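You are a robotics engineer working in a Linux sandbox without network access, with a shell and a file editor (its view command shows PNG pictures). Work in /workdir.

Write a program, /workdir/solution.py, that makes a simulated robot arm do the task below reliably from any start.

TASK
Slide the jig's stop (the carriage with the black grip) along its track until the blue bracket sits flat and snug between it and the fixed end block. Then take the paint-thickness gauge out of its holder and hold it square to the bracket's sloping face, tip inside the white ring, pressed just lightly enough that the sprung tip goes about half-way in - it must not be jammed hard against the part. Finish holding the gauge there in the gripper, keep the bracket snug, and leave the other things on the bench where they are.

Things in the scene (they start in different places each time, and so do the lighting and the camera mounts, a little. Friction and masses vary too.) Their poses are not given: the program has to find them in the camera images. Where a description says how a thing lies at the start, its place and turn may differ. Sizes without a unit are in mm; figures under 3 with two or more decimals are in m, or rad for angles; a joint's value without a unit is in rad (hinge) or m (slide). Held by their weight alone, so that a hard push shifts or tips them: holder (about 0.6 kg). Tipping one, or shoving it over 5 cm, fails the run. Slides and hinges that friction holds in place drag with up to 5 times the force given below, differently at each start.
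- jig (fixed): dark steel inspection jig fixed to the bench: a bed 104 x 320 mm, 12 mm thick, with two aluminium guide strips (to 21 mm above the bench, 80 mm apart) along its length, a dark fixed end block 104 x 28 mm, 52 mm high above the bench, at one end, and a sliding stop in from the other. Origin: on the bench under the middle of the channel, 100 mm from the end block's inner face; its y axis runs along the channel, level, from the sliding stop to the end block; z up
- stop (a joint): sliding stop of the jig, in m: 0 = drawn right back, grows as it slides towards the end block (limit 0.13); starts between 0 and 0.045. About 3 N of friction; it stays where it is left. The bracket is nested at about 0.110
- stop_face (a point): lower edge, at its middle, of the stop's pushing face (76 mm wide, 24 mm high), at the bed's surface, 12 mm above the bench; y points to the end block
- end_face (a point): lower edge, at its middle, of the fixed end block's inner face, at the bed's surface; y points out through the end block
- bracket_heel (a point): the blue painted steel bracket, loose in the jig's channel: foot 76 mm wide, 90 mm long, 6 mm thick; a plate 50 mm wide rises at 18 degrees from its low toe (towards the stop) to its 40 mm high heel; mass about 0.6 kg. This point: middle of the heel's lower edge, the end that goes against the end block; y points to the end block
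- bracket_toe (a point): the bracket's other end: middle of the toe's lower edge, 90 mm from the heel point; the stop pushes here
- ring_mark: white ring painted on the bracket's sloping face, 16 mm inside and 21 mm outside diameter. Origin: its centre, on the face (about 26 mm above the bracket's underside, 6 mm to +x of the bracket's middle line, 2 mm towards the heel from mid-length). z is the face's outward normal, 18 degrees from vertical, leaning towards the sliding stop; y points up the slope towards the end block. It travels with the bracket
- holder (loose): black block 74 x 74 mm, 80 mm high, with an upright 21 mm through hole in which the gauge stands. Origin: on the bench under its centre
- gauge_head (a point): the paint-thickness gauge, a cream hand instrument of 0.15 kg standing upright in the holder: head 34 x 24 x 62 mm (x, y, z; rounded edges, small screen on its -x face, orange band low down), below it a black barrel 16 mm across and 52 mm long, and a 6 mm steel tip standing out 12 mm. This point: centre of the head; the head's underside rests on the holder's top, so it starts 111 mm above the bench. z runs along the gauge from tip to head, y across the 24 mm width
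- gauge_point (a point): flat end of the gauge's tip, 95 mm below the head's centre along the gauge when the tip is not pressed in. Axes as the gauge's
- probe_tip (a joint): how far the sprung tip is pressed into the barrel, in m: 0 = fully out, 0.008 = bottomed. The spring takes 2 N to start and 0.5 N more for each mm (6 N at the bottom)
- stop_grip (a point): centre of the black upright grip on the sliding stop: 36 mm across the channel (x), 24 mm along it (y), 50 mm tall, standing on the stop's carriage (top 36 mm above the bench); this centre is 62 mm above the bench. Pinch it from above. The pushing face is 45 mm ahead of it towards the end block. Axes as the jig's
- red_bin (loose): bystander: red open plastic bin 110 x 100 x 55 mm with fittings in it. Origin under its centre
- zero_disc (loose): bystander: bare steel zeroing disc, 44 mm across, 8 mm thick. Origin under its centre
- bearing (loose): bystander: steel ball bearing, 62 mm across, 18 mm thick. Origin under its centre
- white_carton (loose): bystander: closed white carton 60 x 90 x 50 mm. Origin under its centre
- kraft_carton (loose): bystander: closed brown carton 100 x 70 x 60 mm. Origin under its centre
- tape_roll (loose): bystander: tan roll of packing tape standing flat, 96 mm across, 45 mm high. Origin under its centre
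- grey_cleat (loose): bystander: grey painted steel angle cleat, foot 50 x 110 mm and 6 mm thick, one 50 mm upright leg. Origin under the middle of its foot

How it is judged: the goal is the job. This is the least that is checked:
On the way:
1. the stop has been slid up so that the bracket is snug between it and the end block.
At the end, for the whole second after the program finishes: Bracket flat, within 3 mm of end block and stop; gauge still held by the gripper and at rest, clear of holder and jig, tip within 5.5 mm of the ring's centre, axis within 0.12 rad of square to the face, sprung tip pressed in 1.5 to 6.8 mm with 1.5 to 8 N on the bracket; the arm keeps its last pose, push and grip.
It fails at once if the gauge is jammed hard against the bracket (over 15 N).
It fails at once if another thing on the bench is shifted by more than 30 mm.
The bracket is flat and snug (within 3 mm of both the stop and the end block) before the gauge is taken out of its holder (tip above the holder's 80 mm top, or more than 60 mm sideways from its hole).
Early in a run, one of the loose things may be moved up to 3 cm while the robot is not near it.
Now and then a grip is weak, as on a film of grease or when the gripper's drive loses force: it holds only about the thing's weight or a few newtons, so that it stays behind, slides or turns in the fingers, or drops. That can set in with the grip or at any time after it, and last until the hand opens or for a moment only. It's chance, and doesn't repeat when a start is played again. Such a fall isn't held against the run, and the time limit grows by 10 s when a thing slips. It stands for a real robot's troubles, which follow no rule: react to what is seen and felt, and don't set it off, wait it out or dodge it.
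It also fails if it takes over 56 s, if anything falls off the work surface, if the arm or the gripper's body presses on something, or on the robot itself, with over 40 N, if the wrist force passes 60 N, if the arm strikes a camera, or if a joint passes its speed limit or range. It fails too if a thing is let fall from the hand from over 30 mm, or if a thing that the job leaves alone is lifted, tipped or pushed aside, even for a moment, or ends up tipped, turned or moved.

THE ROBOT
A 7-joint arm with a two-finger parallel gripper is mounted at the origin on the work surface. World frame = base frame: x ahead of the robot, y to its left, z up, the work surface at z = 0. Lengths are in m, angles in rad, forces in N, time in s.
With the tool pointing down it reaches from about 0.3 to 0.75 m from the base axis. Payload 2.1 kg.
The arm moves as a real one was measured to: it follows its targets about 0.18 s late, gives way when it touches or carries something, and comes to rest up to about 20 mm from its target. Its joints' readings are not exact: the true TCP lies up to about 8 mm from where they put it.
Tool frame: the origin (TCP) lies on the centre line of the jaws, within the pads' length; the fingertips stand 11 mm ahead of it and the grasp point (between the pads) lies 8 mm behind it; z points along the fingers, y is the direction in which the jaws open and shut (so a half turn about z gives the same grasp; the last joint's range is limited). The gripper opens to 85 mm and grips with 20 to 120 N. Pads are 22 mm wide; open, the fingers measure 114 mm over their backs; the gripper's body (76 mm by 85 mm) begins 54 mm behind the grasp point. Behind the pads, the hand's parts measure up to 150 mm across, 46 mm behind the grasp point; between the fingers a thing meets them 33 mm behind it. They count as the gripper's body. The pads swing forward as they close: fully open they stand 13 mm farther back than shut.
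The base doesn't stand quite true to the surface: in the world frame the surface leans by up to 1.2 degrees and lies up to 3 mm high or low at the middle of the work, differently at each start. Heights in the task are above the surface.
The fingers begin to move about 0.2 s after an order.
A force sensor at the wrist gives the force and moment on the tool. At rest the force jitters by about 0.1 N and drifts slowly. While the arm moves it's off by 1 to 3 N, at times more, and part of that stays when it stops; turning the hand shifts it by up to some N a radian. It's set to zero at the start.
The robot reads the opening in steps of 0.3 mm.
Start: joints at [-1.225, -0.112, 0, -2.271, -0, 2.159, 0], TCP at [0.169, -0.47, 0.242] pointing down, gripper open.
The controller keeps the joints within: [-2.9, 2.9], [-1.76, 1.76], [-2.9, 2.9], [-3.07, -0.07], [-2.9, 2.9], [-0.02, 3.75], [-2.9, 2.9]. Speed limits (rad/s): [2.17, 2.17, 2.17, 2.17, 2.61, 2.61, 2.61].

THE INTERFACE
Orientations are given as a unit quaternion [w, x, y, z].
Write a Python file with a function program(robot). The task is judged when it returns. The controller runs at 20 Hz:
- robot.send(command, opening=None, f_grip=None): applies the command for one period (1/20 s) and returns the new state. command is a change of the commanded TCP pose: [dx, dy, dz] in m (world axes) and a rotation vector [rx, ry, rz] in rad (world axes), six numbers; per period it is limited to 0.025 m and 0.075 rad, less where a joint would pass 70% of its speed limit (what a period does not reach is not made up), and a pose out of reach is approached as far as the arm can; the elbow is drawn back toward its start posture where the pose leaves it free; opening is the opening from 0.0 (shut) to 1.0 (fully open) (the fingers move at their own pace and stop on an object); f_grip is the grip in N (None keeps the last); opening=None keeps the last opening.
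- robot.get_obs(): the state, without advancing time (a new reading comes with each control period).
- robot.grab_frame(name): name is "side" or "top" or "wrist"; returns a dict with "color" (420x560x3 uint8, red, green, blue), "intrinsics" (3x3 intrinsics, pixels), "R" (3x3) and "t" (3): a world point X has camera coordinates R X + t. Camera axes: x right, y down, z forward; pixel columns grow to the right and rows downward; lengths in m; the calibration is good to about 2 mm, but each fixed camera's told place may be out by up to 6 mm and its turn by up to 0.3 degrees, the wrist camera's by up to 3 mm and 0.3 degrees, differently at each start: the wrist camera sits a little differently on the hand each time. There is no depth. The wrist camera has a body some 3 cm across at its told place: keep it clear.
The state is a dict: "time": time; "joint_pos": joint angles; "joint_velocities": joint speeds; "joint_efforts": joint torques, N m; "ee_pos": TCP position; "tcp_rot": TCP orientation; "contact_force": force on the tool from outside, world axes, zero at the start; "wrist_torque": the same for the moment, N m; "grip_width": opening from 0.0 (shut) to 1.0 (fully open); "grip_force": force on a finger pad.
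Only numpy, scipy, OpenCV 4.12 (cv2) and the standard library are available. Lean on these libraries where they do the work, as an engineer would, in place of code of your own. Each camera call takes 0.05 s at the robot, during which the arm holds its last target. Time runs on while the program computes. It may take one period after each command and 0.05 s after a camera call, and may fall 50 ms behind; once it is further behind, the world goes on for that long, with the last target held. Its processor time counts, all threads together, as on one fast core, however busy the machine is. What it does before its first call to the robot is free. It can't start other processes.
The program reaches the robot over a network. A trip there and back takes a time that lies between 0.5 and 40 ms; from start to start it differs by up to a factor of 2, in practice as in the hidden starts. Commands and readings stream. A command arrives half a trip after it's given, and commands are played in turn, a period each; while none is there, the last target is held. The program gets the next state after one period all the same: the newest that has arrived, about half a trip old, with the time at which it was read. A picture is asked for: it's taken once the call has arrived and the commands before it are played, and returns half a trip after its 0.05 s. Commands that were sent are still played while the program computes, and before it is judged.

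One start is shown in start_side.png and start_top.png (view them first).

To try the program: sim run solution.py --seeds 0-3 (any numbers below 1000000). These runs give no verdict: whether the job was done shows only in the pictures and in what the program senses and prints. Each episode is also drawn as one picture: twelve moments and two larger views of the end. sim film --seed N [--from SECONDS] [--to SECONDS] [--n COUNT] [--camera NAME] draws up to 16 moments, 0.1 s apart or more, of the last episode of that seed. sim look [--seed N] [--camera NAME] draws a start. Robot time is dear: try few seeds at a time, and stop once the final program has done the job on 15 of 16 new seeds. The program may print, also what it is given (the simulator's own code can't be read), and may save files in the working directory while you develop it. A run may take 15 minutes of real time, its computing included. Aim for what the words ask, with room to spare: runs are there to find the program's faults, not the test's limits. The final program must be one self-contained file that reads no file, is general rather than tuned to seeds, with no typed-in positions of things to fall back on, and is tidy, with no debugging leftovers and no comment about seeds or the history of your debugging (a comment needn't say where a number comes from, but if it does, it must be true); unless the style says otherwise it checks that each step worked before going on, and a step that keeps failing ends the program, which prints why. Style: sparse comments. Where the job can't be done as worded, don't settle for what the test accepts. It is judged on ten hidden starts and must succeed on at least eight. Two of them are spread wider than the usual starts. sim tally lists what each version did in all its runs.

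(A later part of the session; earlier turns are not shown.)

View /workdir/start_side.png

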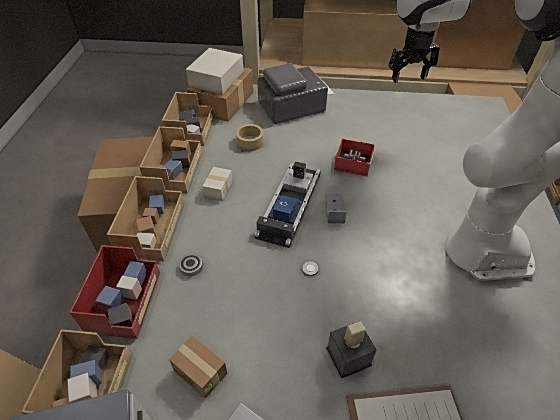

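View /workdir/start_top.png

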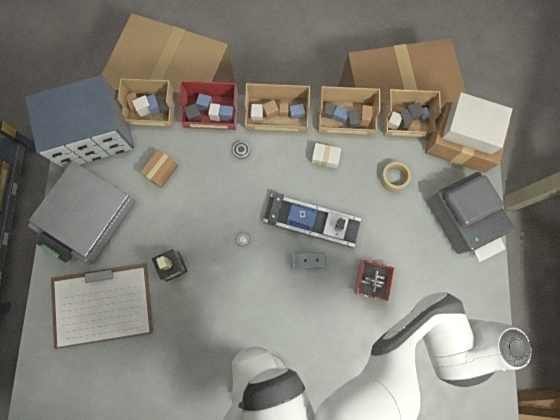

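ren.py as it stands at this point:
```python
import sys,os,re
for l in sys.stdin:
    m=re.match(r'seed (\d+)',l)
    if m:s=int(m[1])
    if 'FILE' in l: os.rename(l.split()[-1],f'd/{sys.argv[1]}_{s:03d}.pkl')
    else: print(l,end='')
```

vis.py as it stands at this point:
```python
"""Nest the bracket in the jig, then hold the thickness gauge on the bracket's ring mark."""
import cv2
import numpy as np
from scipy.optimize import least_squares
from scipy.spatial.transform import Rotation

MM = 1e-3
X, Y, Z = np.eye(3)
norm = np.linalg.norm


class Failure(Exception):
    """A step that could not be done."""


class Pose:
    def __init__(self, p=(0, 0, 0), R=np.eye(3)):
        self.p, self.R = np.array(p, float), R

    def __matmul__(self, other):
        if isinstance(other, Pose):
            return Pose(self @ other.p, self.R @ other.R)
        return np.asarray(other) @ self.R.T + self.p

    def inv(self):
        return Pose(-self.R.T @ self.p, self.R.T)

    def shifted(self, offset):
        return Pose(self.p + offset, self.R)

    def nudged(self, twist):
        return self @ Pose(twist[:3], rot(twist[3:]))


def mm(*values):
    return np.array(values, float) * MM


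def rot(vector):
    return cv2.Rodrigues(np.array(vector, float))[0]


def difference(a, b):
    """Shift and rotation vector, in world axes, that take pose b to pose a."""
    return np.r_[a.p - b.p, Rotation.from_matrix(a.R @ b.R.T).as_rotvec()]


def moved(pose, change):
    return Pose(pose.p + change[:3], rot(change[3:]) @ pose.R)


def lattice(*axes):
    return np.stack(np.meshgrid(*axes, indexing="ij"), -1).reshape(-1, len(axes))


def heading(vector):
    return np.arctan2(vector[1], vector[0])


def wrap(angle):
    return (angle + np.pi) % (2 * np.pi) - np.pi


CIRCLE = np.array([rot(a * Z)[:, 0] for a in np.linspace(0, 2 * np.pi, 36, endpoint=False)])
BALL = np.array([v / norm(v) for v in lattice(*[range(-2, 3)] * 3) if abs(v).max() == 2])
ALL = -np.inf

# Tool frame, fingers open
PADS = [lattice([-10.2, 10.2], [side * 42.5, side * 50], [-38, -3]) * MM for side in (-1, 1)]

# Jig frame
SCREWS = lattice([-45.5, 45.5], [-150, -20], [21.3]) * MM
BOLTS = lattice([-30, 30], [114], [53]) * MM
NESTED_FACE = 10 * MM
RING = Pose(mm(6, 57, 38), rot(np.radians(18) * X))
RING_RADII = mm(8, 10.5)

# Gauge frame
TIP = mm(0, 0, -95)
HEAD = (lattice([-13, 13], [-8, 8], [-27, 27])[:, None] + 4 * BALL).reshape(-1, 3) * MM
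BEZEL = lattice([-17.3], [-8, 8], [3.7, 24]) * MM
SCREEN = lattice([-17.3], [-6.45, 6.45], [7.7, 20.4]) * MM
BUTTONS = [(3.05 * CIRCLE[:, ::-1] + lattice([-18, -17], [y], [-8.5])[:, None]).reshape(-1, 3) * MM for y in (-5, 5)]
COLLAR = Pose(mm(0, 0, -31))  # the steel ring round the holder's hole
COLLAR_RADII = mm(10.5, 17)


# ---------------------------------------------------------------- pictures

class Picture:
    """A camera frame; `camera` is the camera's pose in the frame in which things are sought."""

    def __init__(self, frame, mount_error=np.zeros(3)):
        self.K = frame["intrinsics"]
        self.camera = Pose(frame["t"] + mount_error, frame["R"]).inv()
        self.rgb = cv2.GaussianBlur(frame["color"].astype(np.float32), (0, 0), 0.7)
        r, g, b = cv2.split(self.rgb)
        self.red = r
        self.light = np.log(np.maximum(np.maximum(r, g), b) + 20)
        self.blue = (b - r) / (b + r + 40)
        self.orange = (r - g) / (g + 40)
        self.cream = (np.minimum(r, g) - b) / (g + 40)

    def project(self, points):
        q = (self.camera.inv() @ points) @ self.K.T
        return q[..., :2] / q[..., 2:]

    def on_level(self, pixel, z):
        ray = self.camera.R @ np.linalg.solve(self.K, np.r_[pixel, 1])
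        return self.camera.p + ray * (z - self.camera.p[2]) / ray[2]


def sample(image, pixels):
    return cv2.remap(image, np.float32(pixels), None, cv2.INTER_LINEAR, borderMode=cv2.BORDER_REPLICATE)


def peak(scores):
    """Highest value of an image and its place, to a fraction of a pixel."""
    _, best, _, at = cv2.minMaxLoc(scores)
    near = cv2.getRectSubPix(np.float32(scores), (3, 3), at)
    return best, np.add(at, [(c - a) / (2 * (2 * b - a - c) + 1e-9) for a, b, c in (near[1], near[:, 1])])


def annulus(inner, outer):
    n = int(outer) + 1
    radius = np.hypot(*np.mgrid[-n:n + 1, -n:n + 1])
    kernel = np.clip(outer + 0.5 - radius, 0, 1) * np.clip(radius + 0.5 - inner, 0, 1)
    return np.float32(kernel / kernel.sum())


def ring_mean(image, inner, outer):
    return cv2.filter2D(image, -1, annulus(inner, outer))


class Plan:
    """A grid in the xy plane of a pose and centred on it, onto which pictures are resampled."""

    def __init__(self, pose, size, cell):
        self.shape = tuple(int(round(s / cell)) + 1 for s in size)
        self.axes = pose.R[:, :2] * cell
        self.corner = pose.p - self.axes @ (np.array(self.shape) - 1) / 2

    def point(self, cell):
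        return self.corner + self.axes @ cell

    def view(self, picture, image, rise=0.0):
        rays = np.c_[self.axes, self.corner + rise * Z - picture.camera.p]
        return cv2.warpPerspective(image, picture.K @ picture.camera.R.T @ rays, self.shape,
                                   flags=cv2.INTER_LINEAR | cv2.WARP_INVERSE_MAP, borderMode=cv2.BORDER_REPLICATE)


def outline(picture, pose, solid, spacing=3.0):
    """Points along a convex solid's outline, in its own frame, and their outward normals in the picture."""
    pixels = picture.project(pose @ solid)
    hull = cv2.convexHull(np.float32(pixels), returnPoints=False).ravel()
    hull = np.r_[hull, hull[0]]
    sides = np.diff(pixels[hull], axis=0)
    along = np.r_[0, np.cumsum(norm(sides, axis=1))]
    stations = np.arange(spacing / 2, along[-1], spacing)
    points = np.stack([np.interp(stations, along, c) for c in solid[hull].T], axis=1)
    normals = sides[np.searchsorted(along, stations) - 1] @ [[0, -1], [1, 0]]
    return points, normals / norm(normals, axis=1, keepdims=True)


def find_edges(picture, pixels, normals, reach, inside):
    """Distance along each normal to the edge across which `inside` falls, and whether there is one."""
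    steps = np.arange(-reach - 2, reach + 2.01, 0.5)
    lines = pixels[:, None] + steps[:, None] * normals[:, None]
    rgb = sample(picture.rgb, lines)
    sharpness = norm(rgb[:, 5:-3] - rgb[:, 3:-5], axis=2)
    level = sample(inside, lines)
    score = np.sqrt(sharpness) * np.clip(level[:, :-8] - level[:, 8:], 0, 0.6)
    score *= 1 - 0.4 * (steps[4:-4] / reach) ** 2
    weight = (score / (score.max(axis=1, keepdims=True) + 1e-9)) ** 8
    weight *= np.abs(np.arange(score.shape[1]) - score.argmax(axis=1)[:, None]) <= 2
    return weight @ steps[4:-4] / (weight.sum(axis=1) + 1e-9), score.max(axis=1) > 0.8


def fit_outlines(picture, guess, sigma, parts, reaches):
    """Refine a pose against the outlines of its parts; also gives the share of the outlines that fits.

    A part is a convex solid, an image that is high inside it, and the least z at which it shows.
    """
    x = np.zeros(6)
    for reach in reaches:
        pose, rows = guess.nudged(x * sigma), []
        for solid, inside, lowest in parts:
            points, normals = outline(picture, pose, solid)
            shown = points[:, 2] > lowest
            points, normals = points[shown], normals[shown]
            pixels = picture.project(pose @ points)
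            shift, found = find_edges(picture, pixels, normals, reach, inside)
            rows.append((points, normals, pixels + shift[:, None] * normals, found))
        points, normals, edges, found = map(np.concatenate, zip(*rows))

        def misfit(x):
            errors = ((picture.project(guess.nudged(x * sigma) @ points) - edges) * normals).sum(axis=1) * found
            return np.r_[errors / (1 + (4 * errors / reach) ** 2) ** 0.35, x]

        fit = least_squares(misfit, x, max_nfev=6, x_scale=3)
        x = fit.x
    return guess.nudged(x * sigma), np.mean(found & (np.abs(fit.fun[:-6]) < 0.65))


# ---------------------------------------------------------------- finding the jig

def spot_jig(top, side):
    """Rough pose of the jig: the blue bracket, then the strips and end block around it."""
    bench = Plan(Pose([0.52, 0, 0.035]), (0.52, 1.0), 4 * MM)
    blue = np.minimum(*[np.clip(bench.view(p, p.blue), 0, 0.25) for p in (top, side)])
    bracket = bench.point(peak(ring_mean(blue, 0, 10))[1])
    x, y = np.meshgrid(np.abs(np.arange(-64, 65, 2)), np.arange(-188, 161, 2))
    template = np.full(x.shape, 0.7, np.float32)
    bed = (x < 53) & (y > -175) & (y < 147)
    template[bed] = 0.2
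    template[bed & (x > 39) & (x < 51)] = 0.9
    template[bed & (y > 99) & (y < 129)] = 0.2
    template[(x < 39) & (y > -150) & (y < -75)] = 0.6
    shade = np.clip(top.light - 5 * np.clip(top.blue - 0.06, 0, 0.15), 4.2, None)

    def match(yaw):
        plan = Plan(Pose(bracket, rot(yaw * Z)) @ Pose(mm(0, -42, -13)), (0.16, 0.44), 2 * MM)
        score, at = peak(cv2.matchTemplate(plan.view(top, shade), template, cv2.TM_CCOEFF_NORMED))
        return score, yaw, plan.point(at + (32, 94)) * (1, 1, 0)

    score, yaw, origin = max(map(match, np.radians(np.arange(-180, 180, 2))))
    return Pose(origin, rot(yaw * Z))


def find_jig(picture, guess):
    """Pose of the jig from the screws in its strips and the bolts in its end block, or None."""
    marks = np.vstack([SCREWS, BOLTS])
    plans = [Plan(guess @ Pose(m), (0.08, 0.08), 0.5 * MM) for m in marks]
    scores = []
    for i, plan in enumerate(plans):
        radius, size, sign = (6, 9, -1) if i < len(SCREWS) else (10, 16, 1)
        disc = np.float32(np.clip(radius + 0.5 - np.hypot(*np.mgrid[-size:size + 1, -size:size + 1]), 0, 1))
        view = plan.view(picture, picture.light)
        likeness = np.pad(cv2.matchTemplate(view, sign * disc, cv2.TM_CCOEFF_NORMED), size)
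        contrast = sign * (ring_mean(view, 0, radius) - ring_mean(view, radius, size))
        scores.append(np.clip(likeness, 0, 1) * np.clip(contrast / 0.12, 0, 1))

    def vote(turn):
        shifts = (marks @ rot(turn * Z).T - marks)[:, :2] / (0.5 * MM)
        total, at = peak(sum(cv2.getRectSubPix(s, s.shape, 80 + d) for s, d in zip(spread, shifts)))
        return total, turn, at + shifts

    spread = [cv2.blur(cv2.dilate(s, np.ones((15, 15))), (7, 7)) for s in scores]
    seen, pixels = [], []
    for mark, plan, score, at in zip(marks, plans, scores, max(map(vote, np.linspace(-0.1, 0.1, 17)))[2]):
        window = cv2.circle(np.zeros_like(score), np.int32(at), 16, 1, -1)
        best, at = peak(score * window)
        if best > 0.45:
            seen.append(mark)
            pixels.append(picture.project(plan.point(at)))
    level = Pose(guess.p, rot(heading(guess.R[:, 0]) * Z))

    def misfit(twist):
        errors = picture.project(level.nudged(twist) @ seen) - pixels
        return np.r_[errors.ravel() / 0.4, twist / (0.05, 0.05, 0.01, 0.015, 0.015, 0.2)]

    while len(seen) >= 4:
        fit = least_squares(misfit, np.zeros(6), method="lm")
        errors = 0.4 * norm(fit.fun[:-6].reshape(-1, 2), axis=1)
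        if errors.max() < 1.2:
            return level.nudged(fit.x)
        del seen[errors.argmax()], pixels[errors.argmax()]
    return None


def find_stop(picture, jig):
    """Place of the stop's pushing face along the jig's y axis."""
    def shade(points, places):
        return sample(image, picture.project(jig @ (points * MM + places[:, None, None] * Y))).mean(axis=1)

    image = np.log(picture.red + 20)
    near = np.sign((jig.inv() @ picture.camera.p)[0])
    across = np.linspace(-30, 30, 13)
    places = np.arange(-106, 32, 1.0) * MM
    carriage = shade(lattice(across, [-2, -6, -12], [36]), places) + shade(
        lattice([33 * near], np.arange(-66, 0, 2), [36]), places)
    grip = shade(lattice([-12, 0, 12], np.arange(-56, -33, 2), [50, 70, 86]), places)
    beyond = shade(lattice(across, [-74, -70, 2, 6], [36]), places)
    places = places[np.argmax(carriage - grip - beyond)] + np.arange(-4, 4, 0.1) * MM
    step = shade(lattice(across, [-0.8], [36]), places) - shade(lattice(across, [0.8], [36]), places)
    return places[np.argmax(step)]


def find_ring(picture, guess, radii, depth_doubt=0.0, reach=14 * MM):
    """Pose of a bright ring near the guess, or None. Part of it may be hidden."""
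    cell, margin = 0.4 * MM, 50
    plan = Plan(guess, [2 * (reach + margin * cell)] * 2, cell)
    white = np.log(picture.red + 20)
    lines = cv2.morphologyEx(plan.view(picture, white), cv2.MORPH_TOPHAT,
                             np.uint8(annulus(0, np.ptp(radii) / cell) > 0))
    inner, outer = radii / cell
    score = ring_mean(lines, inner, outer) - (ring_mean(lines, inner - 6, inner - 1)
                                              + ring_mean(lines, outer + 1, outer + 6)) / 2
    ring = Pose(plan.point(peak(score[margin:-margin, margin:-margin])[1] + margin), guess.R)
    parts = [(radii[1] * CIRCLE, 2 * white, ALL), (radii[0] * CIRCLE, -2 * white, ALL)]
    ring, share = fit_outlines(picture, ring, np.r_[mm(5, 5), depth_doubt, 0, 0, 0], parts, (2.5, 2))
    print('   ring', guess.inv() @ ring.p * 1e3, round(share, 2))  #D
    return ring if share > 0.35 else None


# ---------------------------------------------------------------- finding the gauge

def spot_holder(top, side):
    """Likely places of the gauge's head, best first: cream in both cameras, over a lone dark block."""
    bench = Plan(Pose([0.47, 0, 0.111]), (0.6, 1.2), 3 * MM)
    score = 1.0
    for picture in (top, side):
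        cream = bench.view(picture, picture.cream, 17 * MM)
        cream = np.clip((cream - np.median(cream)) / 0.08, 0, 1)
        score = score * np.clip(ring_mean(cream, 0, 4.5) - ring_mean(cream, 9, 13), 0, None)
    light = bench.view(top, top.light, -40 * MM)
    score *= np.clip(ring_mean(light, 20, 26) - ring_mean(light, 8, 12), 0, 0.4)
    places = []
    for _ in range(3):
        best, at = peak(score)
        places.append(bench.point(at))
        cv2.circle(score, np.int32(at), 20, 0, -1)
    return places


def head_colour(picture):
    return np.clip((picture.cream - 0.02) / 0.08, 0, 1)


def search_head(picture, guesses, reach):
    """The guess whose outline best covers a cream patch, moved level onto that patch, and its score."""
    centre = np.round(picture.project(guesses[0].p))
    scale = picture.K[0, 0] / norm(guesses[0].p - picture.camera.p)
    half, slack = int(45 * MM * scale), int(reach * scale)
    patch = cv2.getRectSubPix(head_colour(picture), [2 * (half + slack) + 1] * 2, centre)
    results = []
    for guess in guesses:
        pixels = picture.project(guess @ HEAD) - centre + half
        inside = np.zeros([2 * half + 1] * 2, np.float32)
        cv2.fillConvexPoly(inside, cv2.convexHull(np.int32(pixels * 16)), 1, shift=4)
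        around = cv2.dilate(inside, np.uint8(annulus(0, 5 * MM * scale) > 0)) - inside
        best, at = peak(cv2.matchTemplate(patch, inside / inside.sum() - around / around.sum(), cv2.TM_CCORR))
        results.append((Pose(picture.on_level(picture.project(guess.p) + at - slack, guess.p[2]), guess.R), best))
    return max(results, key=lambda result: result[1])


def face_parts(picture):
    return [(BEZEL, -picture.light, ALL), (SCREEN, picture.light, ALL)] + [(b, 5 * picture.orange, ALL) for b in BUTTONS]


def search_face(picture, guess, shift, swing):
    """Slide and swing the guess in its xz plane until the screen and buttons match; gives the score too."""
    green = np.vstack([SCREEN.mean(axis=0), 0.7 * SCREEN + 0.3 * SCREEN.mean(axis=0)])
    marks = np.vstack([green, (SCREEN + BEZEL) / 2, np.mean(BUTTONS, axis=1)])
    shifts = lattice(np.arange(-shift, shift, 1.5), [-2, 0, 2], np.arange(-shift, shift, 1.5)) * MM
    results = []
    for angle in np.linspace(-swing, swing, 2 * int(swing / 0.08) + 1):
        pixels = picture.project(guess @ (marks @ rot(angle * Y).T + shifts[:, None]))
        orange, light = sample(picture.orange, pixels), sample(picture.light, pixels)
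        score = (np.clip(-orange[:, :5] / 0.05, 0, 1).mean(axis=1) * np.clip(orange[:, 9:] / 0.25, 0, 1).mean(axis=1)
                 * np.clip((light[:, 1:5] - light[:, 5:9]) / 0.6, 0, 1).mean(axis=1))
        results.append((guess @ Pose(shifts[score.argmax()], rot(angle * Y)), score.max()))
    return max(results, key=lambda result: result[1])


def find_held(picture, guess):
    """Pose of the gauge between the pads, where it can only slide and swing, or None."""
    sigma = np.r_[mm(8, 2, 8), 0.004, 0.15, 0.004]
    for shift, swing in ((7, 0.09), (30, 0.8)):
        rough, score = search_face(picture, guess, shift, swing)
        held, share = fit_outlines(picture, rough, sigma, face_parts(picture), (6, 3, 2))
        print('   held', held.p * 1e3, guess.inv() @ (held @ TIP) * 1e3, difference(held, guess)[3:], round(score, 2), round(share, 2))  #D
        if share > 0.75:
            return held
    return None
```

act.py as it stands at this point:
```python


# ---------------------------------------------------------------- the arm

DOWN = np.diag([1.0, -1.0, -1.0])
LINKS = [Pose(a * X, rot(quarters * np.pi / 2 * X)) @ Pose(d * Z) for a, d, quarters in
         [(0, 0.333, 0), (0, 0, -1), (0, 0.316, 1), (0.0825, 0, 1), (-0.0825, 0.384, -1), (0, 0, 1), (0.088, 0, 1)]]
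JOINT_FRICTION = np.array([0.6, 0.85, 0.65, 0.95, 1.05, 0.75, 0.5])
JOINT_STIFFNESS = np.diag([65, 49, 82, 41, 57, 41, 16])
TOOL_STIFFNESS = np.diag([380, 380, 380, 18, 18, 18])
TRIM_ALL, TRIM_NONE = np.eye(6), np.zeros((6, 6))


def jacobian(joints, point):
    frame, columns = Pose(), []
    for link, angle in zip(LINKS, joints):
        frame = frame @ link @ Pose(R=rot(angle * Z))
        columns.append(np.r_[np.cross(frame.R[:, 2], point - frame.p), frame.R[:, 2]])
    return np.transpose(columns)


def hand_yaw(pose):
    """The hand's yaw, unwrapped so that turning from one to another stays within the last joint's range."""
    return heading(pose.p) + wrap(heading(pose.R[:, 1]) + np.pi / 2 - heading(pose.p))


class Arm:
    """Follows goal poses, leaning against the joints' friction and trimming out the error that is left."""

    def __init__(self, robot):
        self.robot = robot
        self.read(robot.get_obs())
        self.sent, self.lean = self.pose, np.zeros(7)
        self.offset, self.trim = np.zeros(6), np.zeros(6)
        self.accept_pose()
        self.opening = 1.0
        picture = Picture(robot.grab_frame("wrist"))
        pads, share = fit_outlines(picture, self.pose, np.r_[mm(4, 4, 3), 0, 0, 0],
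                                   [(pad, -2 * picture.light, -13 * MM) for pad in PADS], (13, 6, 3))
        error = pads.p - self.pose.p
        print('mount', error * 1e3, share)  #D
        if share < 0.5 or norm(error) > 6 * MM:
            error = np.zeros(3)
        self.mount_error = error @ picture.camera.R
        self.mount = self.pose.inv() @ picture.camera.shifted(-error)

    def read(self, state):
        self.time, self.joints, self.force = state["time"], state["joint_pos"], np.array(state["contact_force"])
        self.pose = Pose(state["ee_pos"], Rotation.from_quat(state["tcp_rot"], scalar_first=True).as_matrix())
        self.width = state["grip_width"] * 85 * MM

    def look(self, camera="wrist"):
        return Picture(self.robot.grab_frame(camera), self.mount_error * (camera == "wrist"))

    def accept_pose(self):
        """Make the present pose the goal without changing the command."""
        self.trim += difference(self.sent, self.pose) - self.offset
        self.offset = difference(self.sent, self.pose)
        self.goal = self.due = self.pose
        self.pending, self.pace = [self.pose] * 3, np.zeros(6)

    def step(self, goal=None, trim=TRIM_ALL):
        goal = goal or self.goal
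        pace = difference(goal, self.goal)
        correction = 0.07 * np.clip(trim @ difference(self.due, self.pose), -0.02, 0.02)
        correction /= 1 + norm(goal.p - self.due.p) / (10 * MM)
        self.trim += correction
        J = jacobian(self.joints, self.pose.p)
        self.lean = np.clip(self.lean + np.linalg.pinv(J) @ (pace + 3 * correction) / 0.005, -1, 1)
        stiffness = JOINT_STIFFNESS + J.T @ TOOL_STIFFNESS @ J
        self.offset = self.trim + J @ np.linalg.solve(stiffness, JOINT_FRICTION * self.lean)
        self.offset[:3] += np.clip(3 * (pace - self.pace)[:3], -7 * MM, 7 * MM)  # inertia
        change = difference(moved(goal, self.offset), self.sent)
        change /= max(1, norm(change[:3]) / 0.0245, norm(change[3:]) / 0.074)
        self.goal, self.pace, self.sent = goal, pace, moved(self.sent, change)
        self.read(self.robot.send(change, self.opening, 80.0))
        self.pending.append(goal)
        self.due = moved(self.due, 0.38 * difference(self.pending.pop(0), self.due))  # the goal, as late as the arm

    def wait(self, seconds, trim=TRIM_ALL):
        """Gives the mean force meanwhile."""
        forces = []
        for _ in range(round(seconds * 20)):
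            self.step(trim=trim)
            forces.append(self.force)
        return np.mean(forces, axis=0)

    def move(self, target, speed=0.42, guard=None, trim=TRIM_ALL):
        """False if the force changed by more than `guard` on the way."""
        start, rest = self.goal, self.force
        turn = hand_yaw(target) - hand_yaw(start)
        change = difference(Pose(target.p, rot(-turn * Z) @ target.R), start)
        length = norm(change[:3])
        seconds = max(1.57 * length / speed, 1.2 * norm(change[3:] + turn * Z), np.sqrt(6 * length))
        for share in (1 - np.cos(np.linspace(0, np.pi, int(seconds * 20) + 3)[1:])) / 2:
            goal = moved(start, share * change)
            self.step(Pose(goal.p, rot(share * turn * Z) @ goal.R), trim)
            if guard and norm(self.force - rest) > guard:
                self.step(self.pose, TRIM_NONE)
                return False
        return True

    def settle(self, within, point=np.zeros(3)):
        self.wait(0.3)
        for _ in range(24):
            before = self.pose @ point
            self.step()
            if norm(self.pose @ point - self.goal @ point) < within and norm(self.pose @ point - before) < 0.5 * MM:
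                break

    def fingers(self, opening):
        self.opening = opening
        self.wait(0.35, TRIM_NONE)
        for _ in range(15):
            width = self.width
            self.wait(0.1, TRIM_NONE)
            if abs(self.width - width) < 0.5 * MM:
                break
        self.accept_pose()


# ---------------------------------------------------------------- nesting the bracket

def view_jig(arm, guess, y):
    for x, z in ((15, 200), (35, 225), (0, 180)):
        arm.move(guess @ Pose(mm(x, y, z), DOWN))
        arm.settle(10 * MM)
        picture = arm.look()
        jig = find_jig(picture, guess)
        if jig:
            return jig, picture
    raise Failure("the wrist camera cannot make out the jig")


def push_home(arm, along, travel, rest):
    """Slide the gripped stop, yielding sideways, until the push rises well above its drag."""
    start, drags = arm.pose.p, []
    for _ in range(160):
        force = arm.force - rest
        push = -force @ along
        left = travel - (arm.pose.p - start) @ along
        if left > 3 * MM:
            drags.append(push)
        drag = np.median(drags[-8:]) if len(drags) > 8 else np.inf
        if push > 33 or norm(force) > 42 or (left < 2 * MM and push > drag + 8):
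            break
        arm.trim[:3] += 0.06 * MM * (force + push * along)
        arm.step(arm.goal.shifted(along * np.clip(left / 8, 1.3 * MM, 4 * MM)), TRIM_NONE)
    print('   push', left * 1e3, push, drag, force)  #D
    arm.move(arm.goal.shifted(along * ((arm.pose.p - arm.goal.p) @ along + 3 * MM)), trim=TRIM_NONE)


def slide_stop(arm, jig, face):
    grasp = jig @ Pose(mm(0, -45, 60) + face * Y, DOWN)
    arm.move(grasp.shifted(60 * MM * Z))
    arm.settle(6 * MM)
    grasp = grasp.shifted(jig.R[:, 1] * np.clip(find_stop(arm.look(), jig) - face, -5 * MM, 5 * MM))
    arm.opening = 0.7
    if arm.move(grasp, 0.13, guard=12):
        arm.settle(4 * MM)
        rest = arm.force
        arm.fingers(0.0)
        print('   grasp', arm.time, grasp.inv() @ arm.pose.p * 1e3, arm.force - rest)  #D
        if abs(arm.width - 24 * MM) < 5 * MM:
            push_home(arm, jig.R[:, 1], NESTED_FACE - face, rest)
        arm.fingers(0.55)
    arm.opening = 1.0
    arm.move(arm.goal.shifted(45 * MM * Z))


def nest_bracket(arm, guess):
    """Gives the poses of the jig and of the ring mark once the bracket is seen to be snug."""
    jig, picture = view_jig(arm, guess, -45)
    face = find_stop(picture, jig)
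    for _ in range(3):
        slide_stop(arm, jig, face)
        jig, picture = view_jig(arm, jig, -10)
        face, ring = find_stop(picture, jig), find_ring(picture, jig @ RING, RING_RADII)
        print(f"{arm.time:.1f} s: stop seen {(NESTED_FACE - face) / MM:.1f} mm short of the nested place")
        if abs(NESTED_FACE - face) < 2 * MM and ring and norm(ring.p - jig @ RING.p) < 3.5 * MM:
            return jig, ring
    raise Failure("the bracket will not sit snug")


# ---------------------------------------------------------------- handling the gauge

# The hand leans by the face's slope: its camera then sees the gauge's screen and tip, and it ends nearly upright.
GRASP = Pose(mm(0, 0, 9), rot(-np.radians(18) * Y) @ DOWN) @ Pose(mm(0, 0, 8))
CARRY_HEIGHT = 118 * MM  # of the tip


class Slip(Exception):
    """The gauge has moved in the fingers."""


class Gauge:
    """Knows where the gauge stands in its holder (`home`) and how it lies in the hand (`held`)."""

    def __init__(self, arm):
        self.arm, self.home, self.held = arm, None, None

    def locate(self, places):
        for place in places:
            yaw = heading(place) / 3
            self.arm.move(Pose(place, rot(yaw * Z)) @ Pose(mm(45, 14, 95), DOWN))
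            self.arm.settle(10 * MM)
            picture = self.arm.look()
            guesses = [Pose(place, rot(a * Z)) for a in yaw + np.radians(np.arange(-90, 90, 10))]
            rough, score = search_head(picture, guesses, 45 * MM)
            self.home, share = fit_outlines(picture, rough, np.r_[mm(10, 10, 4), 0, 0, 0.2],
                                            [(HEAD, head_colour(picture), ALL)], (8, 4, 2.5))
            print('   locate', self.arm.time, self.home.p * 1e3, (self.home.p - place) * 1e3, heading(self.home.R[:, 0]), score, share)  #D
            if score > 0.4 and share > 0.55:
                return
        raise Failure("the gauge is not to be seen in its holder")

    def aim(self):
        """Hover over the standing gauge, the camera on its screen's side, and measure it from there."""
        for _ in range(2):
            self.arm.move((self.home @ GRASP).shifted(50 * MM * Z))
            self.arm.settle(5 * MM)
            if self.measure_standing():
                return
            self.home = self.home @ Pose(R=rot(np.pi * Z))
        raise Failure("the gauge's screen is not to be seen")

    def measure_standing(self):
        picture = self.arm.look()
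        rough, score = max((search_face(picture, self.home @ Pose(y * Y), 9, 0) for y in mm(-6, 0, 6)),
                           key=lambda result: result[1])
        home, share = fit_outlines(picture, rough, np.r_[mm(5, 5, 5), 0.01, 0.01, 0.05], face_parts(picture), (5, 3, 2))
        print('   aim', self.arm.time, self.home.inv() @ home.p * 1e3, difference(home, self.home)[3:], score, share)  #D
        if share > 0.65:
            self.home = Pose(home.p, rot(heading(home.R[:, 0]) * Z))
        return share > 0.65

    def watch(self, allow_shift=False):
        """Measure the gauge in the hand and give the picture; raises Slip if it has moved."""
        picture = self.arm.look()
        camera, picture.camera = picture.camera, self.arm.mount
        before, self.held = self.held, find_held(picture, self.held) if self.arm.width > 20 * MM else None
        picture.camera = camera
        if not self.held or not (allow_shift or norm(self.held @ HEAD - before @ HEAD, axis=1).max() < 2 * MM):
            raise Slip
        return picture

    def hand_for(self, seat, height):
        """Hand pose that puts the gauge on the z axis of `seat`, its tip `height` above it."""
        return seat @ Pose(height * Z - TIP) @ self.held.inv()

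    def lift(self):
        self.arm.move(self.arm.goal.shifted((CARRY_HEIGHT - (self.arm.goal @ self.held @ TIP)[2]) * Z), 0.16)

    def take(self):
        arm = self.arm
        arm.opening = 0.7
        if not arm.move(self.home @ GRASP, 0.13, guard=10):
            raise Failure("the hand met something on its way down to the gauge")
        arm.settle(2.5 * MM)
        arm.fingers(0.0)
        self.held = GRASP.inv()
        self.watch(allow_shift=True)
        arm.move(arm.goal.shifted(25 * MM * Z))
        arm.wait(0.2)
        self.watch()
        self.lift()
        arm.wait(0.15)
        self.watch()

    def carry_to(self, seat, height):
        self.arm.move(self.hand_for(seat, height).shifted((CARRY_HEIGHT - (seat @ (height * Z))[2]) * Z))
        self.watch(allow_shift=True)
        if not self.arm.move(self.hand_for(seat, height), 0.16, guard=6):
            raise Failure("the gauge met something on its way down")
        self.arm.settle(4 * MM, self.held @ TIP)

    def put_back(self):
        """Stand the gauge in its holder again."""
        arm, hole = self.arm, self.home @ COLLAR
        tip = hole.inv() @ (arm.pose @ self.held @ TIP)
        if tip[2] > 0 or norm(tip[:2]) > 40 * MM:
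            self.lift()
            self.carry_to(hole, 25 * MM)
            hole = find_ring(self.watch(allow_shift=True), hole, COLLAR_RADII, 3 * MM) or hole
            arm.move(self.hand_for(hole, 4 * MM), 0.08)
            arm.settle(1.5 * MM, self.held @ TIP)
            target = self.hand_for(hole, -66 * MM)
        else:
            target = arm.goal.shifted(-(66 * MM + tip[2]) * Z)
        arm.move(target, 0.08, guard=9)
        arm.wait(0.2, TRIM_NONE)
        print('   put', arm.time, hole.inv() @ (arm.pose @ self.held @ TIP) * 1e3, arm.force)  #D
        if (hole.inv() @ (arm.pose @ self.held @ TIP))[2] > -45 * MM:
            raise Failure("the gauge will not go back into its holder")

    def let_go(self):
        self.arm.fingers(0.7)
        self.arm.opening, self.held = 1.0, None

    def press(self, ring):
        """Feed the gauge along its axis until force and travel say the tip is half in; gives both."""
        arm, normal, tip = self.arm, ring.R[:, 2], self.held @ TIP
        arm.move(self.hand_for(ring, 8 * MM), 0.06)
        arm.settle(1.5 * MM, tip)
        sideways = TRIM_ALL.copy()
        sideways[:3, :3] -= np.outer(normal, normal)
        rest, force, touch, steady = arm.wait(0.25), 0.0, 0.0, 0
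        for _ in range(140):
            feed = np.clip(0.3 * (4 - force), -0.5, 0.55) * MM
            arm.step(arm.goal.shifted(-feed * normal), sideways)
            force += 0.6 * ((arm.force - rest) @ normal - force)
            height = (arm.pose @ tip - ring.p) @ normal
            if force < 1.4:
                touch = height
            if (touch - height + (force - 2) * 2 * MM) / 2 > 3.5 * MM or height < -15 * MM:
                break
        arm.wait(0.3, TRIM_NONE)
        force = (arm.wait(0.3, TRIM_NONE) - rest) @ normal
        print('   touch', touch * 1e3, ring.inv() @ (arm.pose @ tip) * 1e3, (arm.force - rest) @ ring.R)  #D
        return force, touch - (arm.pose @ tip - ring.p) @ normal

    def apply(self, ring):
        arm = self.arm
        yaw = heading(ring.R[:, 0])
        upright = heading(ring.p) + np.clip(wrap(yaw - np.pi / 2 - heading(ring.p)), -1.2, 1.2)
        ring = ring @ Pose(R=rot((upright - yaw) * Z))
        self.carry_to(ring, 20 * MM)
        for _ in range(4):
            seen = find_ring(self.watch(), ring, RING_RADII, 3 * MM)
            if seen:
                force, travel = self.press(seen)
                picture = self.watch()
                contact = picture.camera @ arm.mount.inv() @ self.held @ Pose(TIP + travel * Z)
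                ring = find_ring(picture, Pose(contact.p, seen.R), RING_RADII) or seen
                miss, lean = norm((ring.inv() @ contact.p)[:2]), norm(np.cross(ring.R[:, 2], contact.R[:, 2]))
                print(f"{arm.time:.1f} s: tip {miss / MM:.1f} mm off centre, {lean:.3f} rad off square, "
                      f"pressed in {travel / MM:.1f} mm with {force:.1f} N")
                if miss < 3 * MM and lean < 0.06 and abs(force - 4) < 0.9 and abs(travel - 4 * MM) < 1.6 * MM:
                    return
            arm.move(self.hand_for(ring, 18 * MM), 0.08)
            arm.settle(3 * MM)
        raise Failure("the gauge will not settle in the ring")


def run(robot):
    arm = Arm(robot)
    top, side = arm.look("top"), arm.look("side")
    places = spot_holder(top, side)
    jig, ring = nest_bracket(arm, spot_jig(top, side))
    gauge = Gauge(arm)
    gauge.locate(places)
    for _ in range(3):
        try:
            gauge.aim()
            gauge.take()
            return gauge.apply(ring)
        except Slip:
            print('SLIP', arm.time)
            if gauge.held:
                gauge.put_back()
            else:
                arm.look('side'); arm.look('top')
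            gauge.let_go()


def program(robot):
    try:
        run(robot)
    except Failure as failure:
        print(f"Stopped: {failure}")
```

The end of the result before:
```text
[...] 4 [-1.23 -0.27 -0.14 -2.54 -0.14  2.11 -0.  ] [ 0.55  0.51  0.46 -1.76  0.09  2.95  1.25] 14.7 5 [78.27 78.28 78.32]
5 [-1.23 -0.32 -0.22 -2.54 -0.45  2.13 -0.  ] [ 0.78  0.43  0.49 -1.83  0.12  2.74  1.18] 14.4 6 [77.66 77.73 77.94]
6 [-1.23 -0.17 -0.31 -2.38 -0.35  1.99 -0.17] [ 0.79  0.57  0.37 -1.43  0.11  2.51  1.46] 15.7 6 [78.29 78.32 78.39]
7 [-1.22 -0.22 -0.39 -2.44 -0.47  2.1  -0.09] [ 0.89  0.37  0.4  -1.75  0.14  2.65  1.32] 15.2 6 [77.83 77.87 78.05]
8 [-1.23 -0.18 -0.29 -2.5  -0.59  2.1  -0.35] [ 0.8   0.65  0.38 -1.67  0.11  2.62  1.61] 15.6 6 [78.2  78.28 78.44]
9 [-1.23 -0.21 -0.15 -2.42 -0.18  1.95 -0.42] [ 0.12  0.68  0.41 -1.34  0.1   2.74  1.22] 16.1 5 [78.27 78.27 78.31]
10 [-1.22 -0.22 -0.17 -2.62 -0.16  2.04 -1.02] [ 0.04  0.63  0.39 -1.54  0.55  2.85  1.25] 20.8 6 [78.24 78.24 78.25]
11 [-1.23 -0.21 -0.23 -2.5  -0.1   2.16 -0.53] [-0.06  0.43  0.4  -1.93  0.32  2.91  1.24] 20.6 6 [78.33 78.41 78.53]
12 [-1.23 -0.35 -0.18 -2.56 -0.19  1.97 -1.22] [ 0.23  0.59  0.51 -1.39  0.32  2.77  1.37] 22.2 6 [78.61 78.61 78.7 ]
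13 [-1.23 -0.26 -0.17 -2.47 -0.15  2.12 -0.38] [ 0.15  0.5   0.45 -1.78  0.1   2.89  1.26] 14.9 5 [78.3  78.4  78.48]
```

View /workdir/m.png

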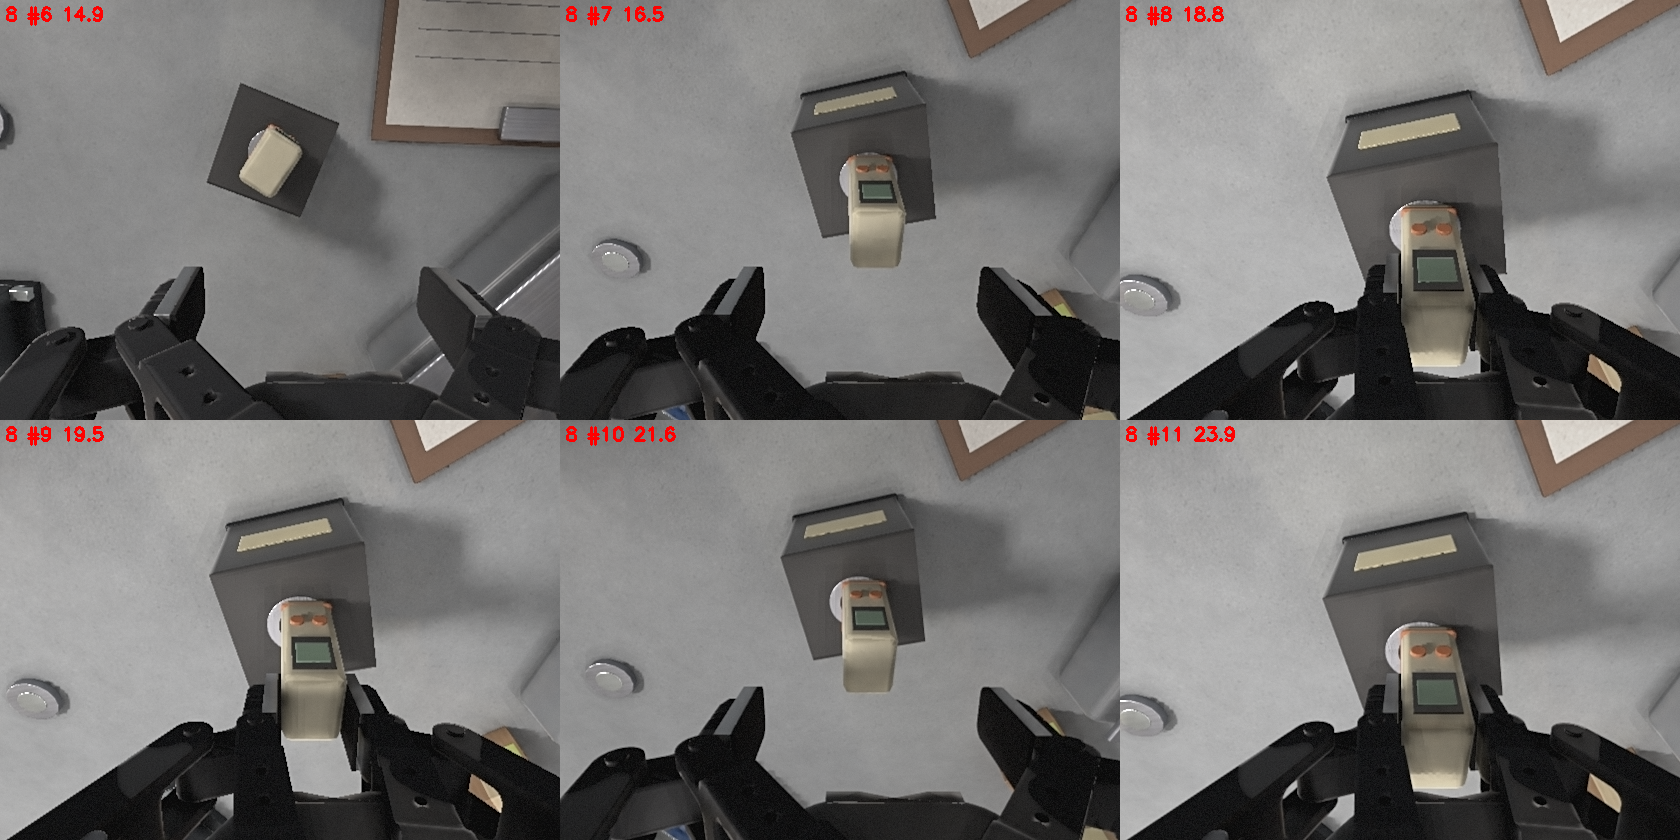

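```bash
cd /workdir; python3 - <<'E'
s=open('vis.py').read()
s=s[:s.index("def find_held")]+'''def find_held(picture, guess):
    """Pose of the gauge between the pads, where it can only slide and swing, or None."""
    sigma = np.r_[mm(8, 2, 8), 0.004, 0.15, 0.004]
    best, best_share = None, 0.55
    for shift, swing in ((0, 0), (7.5, 0.09), (30, 0.8)):
        rough, score = search_face(picture, guess, shift, swing)
        held, share = fit_outlines(picture, rough, sigma, face_parts(picture), (7, 3, 2))
        print('   held', held.p * 1e3, guess.inv() @ (held @ TIP) * 1e3, difference(held, guess)[3:], round(score, 2), round(share, 2))  #D
        if share > best_share:
            best, best_share = held, share
        if share > 0.85:
            break
    return best
'''
s=s.replace("    shifts = lattice(np.arange(-shift, shift, 1.5), [-2, 0, 2], np.arange(-shift, shift, 1.5)) * MM","    steps = np.arange(-shift, shift + 1, 1.5)\n    shifts = lattice(steps, [0, -2, 2], steps) * MM")
s=s.replace("Slide and swing the guess in its xz plane until","Slide (mm) and swing the guess in its xz plane until")
s=s.replace("    score, yaw, origin = max","    _, yaw, origin = max")
open('vis.py','w').write(s)

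s=open('act.py').read()
s=s.replace('''        self.width = state["grip_width"] * 85 * MM''','''        self.width, self.squeeze = state["grip_width"] * 85 * MM, state["grip_force"]''')
s=s.replace("self.opening, 80.0)","self.opening, GRIP)").replace("TRIM_ALL, TRIM_NONE =","GRIP = 80.0\nTRIM_ALL, TRIM_NONE =")
s=s.replace('''        seconds = max(1.57 * length / speed, 1.2 * norm(change[3:] + turn * Z), np.sqrt(6 * length))''',
'''        wrist_turn = abs(turn - heading(target.p) + heading(start.p)) + 2 * norm(change[3:])
        seconds = max(1.57 * length / speed, np.sqrt(6 * length), 1.2 * abs(turn), wrist_turn)''')
s=s.replace('''    arm.opening = 0.7
    if arm.move(grasp''','''    if arm.move(grasp''').replace('''    arm.move(grasp.shifted(60''','''    arm.opening = 0.7
    arm.move(grasp.shifted(60''')
s=s[:s.index("class Gauge:")]+'''class Gauge:
    """Knows where the gauge stands in its holder (`home`) and how it lies in the hand (`held`)."""

    def __init__(self, arm):
        self.arm, self.home, self.held = arm, None, None

    def locate(self, places):
        """Look straight down on each place until the standing gauge is found."""
        for place in places:
            yaw = heading(place) / 3
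            self.arm.move(Pose(place, rot(yaw * Z)) @ Pose(mm(45, 14, 95), DOWN))
            self.arm.settle(10 * MM)
            picture = self.arm.look()
            guesses = [Pose(place, rot(a * Z)) for a in yaw + np.radians(np.arange(-90, 90, 10))]
            rough, score = search_head(picture, guesses, 55 * MM)
            home, share = fit_outlines(picture, rough, np.r_[mm(10, 10, 4), 0, 0, 0.2],
                                       [(HEAD, head_colour(picture), ALL)], (8, 4, 2.5))
            print('   locate', self.arm.time, home.p * 1e3, (home.p - place) * 1e3, heading(home.R[:, 0]), score, share)  #D
            if score > 0.3 and share > 0.5:
                self.home = home
                return True
        return False

    def aim(self):
        """Hover over the standing gauge, the camera on its screen's side, and measure it from there."""
        for turn, height in ((0, 50), (0, 65), (np.pi, 65)):
            guess = self.home @ Pose(R=rot(turn * Z))
            self.arm.move((guess @ GRASP).shifted(height * MM * Z))
            self.arm.settle(5 * MM)
            picture = self.arm.look()
            rough, score = max((search_face(picture, guess @ Pose(y * Y), 12, 0) for y in mm(-9, -3, 3, 9)),
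                           key=lambda result: result[1])
            home, share = fit_outlines(picture, rough, np.r_[mm(5, 5, 5), 0.01, 0.01, 0.05],
                                       face_parts(picture), (5, 3, 2))
            print('   aim', self.arm.time, guess.inv() @ home.p * 1e3, difference(home, guess)[3:], score, share)  #D
            if share > 0.65:
                self.home = Pose(home.p, rot(heading(home.R[:, 0]) * Z))
                return
        raise Failure("the gauge's screen is not to be seen over the holder")

    def measure(self):
        """Measure the gauge in the hand; gives the picture, and whether it lies as it did."""
        for _ in range(3):
            if self.arm.width < 15 * MM:
                self.held = None
                raise Slip
            picture = self.arm.look()
            in_tool_frame = copy(picture)
            in_tool_frame.camera = self.arm.mount
            held = find_held(in_tool_frame, self.held)
            if held:
                unmoved = norm(held @ HEAD - self.held @ HEAD, axis=1).max() < 2 * MM
                self.held = held
                return picture, unmoved
            self.arm.wait(0.2, TRIM_NONE)
        raise Failure("the wrist camera cannot make out the gauge in the fingers")

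    def check_grip(self):
        self.arm.wait(0.2)
        _, unmoved = self.measure()
        if not unmoved or self.arm.squeeze < GRIP / 2:
            raise Slip

    def hand_for(self, seat, height):
        """Hand pose that puts the gauge on the z axis of `seat`, its tip `height` above it."""
        return seat @ Pose(height * Z - TIP) @ self.held.inv()

    def tip_in(self, seat):
        return seat.inv() @ self.arm.pose @ self.held @ TIP

    def lift(self):
        self.arm.move(self.arm.goal.shifted((CARRY_HEIGHT - (self.arm.goal @ self.held @ TIP)[2]) * Z), 0.16)

    def take(self):
        arm = self.arm
        for _ in range(2):
            self.aim()
            arm.opening = 0.7
            if arm.move(self.home @ GRASP, 0.13, guard=10):
                break
        else:
            raise Failure("the hand keeps meeting something on its way down to the gauge")
        arm.settle(2.5 * MM)
        arm.fingers(0.0)
        self.held = GRASP.inv()
        self.measure()
        arm.move(arm.goal.shifted(25 * MM * Z))
        self.check_grip()
        self.lift()
        self.check_grip()

    def carry_to(self, seat, height):
        self.arm.move(self.hand_for(seat, height).shifted((CARRY_HEIGHT - (seat @ (height * Z))[2]) * Z))
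        for _ in range(2):
            self.measure()
            if self.arm.move(self.hand_for(seat, height), 0.16, guard=7):
                self.arm.settle(4 * MM, self.held @ TIP)
                return
            self.lift()
        raise Failure("the gauge keeps meeting something on its way down")

    def put_back(self):
        """Stand the gauge in its holder again."""
        arm, hole = self.arm, self.home @ COLLAR
        for attempt in range(3):
            tip = self.tip_in(hole)
            if attempt or tip[2] > -12 * MM or norm(tip[:2]) > 20 * MM:
                self.lift()
                self.carry_to(hole, 25 * MM)
                hole = find_ring(self.measure()[0], hole, COLLAR_RADII, 3 * MM) or hole
                arm.move(self.hand_for(hole, 4 * MM), 0.08)
                arm.settle(1.5 * MM, self.held @ TIP)
            arm.move(arm.goal.shifted((SEATED_TIP - self.tip_in(hole)[2]) * Z), 0.08, guard=9)
            arm.wait(0.2, TRIM_NONE)
            self.measure()
            print('   put', arm.time, self.tip_in(hole) * 1e3, arm.force)  #D
            if self.tip_in(hole)[2] < SEATED_TIP + 12 * MM:
                return
        raise Failure("the gauge will not go back into its holder")

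    def recover(self):
        """After a slip, get back to an open hand over the standing gauge."""
        arm = self.arm
        if self.held:
            with suppress(Slip):
                self.put_back()
        arm.fingers(1.0)
        if not self.held:
            arm.move(arm.goal.shifted(max(0.0, 0.21 - arm.goal.p[2]) * Z))
            if not self.locate([self.home.p]):
                raise Failure("the gauge fell from the fingers and is not standing in its holder")
        self.held = None

    def press(self, ring):
        """Feed the gauge along its axis until force and travel say the tip is half in; gives both."""
        arm, normal = self.arm, ring.R[:, 2]
        arm.move(self.hand_for(ring, 7 * MM), 0.06)
        arm.settle(1.5 * MM, self.held @ TIP)
        sideways = TRIM_ALL.copy()
        sideways[:3, :3] -= np.outer(normal, normal)
        rest, force, touch, depth = arm.wait(0.25), 0.0, 0.0, 0.0
        for _ in range(120):
            feed = np.clip(0.16 * (HALF_STROKE - depth), 0.15 * MM, 0.55 * MM)
            arm.step(arm.goal.shifted(-feed * normal), sideways)
            force += 0.6 * ((arm.force - rest) @ normal - force)
            height = self.tip_in(ring)[2]
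            if force < 1.4:
                touch = height
            depth = (touch - height + spring_travel(force)) / 2
            if depth > HALF_STROKE - 0.5 * MM or height < -14 * MM:
                break
        arm.wait(0.3, TRIM_NONE)
        force = (arm.wait(0.3, TRIM_NONE) - rest) @ normal
        print('   touch', touch * 1e3, self.tip_in(ring) * 1e3, (arm.force - rest) @ ring.R)  #D
        return force, touch - self.tip_in(ring)[2]

    def apply(self, ring):
        arm = self.arm
        yaw = heading(ring.R[:, 0])
        downhill = heading(ring.p) + np.clip(wrap(yaw - np.pi / 2 - heading(ring.p)), -1.2, 1.2)
        ring = ring @ Pose(R=rot((downhill - yaw) * Z))
        self.carry_to(ring, 20 * MM)
        depth_doubt, slips = 3 * MM, 0
        for _ in range(4):
            picture, unmoved = self.measure()
            slips += not unmoved
            seen = find_ring(picture, ring, RING_RADII, depth_doubt)
            if seen and slips < 2:
                force, travel = self.press(seen)
                picture, unmoved = self.measure()
                slips += not unmoved
                contact = picture.camera @ arm.mount.inv() @ self.held @ Pose(TIP + travel * Z)
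                touched = find_ring(picture, Pose(contact.p, ring.R), RING_RADII)
                if touched and unmoved and force > 2:
                    ring, depth_doubt = touched, 0.0
                    miss, lean = norm(ring.p - contact.p), norm(np.cross(ring.R[:, 2], contact.R[:, 2]))
                    print(f"{arm.time:.1f} s: tip {miss / MM:.1f} mm off centre, {lean:.3f} rad off square, "
                          f"pressed in {travel / MM:.1f} mm with {force:.1f} N")
                    depth_error = max(abs(d - HALF_STROKE) for d in (travel, spring_travel(force)))
                    if miss < 3 * MM and lean < 0.06 and depth_error < 1.7 * MM:
                        return
            if slips >= 2:
                raise Slip
            arm.move(self.hand_for(ring, 18 * MM), 0.08)
            arm.settle(3 * MM)
        raise Failure("the gauge will not settle in the ring")


def do_job(robot):
    arm = Arm(robot)
    top, side = arm.look("top"), arm.look("side")
    ring = nest_bracket(arm, spot_jig(top, side))
    gauge = Gauge(arm)
    best, *others = spot_holder(top, side)
    if not gauge.locate([best, best + mm(-15, 10, 0), *others]):
        raise Failure("the gauge is not to be seen in its holder")
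    for _ in range(4):
        try:
            gauge.take()
            gauge.apply(ring)
            return
        except Slip:
            print(f"{arm.time:.1f} s: the grip on the gauge did not hold")
        gauge.recover()
    raise Failure("the gauge keeps slipping in the fingers")


def program(robot):
    try:
        do_job(robot)
        print("Done: holding the gauge on the ring mark")
    except Failure as failure:
        print(f"Stopped: {failure}")
'''
s=s.replace("Gives the poses of the jig and of the ring mark","Gives the pose of the ring mark").replace("            return jig, ring\n","            return ring\n")
s=s.replace('''CARRY_HEIGHT = 118 * MM  # of the tip
''','''CARRY_HEIGHT = 118 * MM  # of the tip
SEATED_TIP = TIP[2] - COLLAR.p[2]
HALF_STROKE = 4 * MM


def spring_travel(force):
    return (force - 2.0) / 0.5 * MM
''').replace('"""The gauge has moved in the fingers."""','"""The grip on the gauge is weak or lost."""')
open('act.py','w').write(s)
s=open('vis.py').read().replace('import cv2\n','from contextlib import suppress\nfrom copy import copy\n\nimport cv2\n',1);open('vis.py','w').write(s)
E
cat > inject.py <<'E'

_apply = Gauge.apply
def _once(self, ring, n=[0]):
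    _apply(self, ring); n[0] += 1
    if n[0] == 1: raise Slip
Gauge.apply = _once
E
cat vis.py act.py inject.py harness.py > dev_inject.py; sim run dev_inject.py --seeds 14-15 | python3 ren.py run | grep -v "held\|mount"
```

```text
seed 14: ran (54.09 s, 0.31 s of it while the program computed)
  peaks (forces smoothed over 0.04 s; joint_speed as a share of its limit): {'wrist_N': 22.94, 'joint_speed': 0.62}
  printed:
       grasp 6.5167 [-0.023 -2.559 -1.321] [-2.332  2.385  3.346]
       push -1.785699756007744 21.842199662009392 13.56255407544933 [  6.137 -21.019  -0.309]
       ring [ 0.441 -0.301  0.   ] 1.0
    11.8 s: stop seen 0.9 mm short of the nested place
       locate 13.9917 [ 555.163 -406.013  113.725] [  0.204 -30.055   2.725] 0.6932691432307659 0.6242470145225525 0.8732394366197183
       aim 16.1667 [-1.347  2.532  5.975] [-0.011  0.004 -0.006] 0.38636902 0.9782608695652174
       ring [-4.048  2.002  1.137] 1.0
       touch -0.2370354952474507 [ 1.151  0.155 -4.184] [0.058 0.141 4.196]
       ring [-2.027  0.221  0.   ] 0.74
    28.8 s: tip 2.0 mm off centre, 0.002 rad off square, pressed in 3.9 mm with 4.2 N
    28.8 s: the grip on the gauge did not hold
       ring [-0.512 -0.709 -4.227] 1.0
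       put 37.7167 [ -0.441   2.072 -62.011] [ 0.248  0.166 -1.773]
       aim 39.5917 [-1.198  0.901 -1.467] [-0.008  0.    -0.001] 0.16143437 0.8372093023255814
       ring [-4.166  2.051  1.176] 1.0
       touch -0.3237970101595822 [ 1.078  0.036 -4.548] [0.082 0.756 3.811]
       ring [-2.113  0.273  0.   ] 0.71
    52.6 s: tip 2.1 mm off centre, 0.004 rad off square, pressed in 4.2 mm with 3.8 N
    Done: holding the gauge on the ring mark
seed 15: ran (51.72 s, 0.67 s of it while the program computed)
  peaks (forces smoothed over 0.04 s; joint_speed as a share of its limit): {'wrist_N': 22.87, 'joint_speed': 0.53}
  printed:
       grasp 6.9833 [-1.683 -3.247  1.157] [-1.587  0.903  4.273]
       push -0.4546869845633156 21.992210048756633 13.895138758250596 [ -8.057 -20.608   1.298]
       ring [-0.013 -0.329  0.   ] 1.0
    12.2 s: stop seen 1.2 mm short of the nested place
       locate 14.5833 [ 593.664 -252.539  105.878] [  8.428 -24.075  -5.122] 0.37931850486293384 0.724032998085022 0.8382352941176471
       aim 16.425 [1.05  4.413 1.253] [-0.006  0.002  0.016] 0.59060293 0.9666666666666667
       ring [-5.972  2.676  0.361] 0.54
       touch 0.7347051579948555 [ 0.705  0.903 -2.886] [-0.064 -0.923  3.955]
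       ring [-1.834 -0.585  0.   ] 0.53
    29.0 s: tip 1.9 mm off centre, 0.004 rad off square, pressed in 3.6 mm with 4.1 N
    29.0 s: the grip on the gauge did not hold
       ring [-0.659 -1.541 -0.01 ] 0.96
       put 36.2667 [ -1.055   0.795 -62.977] [-0.49  -0.085 -1.201]
       aim 38.1583 [ 0.134 -1.516 -0.074] [-0.006  0.001  0.003] 0.5573597 0.9886363636363636
       ring [-5.796  2.677 -0.085] 0.53
       touch 0.7631005115319861 [ 1.149  0.715 -2.985] [ 0.485 -0.672  4.101]
       ring [-2.092 -0.558  0.   ] 0.53
    50.1 s: tip 2.2 mm off centre, 0.003 rad off square, pressed in 3.7 mm with 4.0 N
    Done: holding the gauge on the ring mark
seed 14 drawn, picture: /workdir/pics/film_36_14.png
seed 15 drawn, picture: /workdir/pics/film_36_15.png
2 run
```

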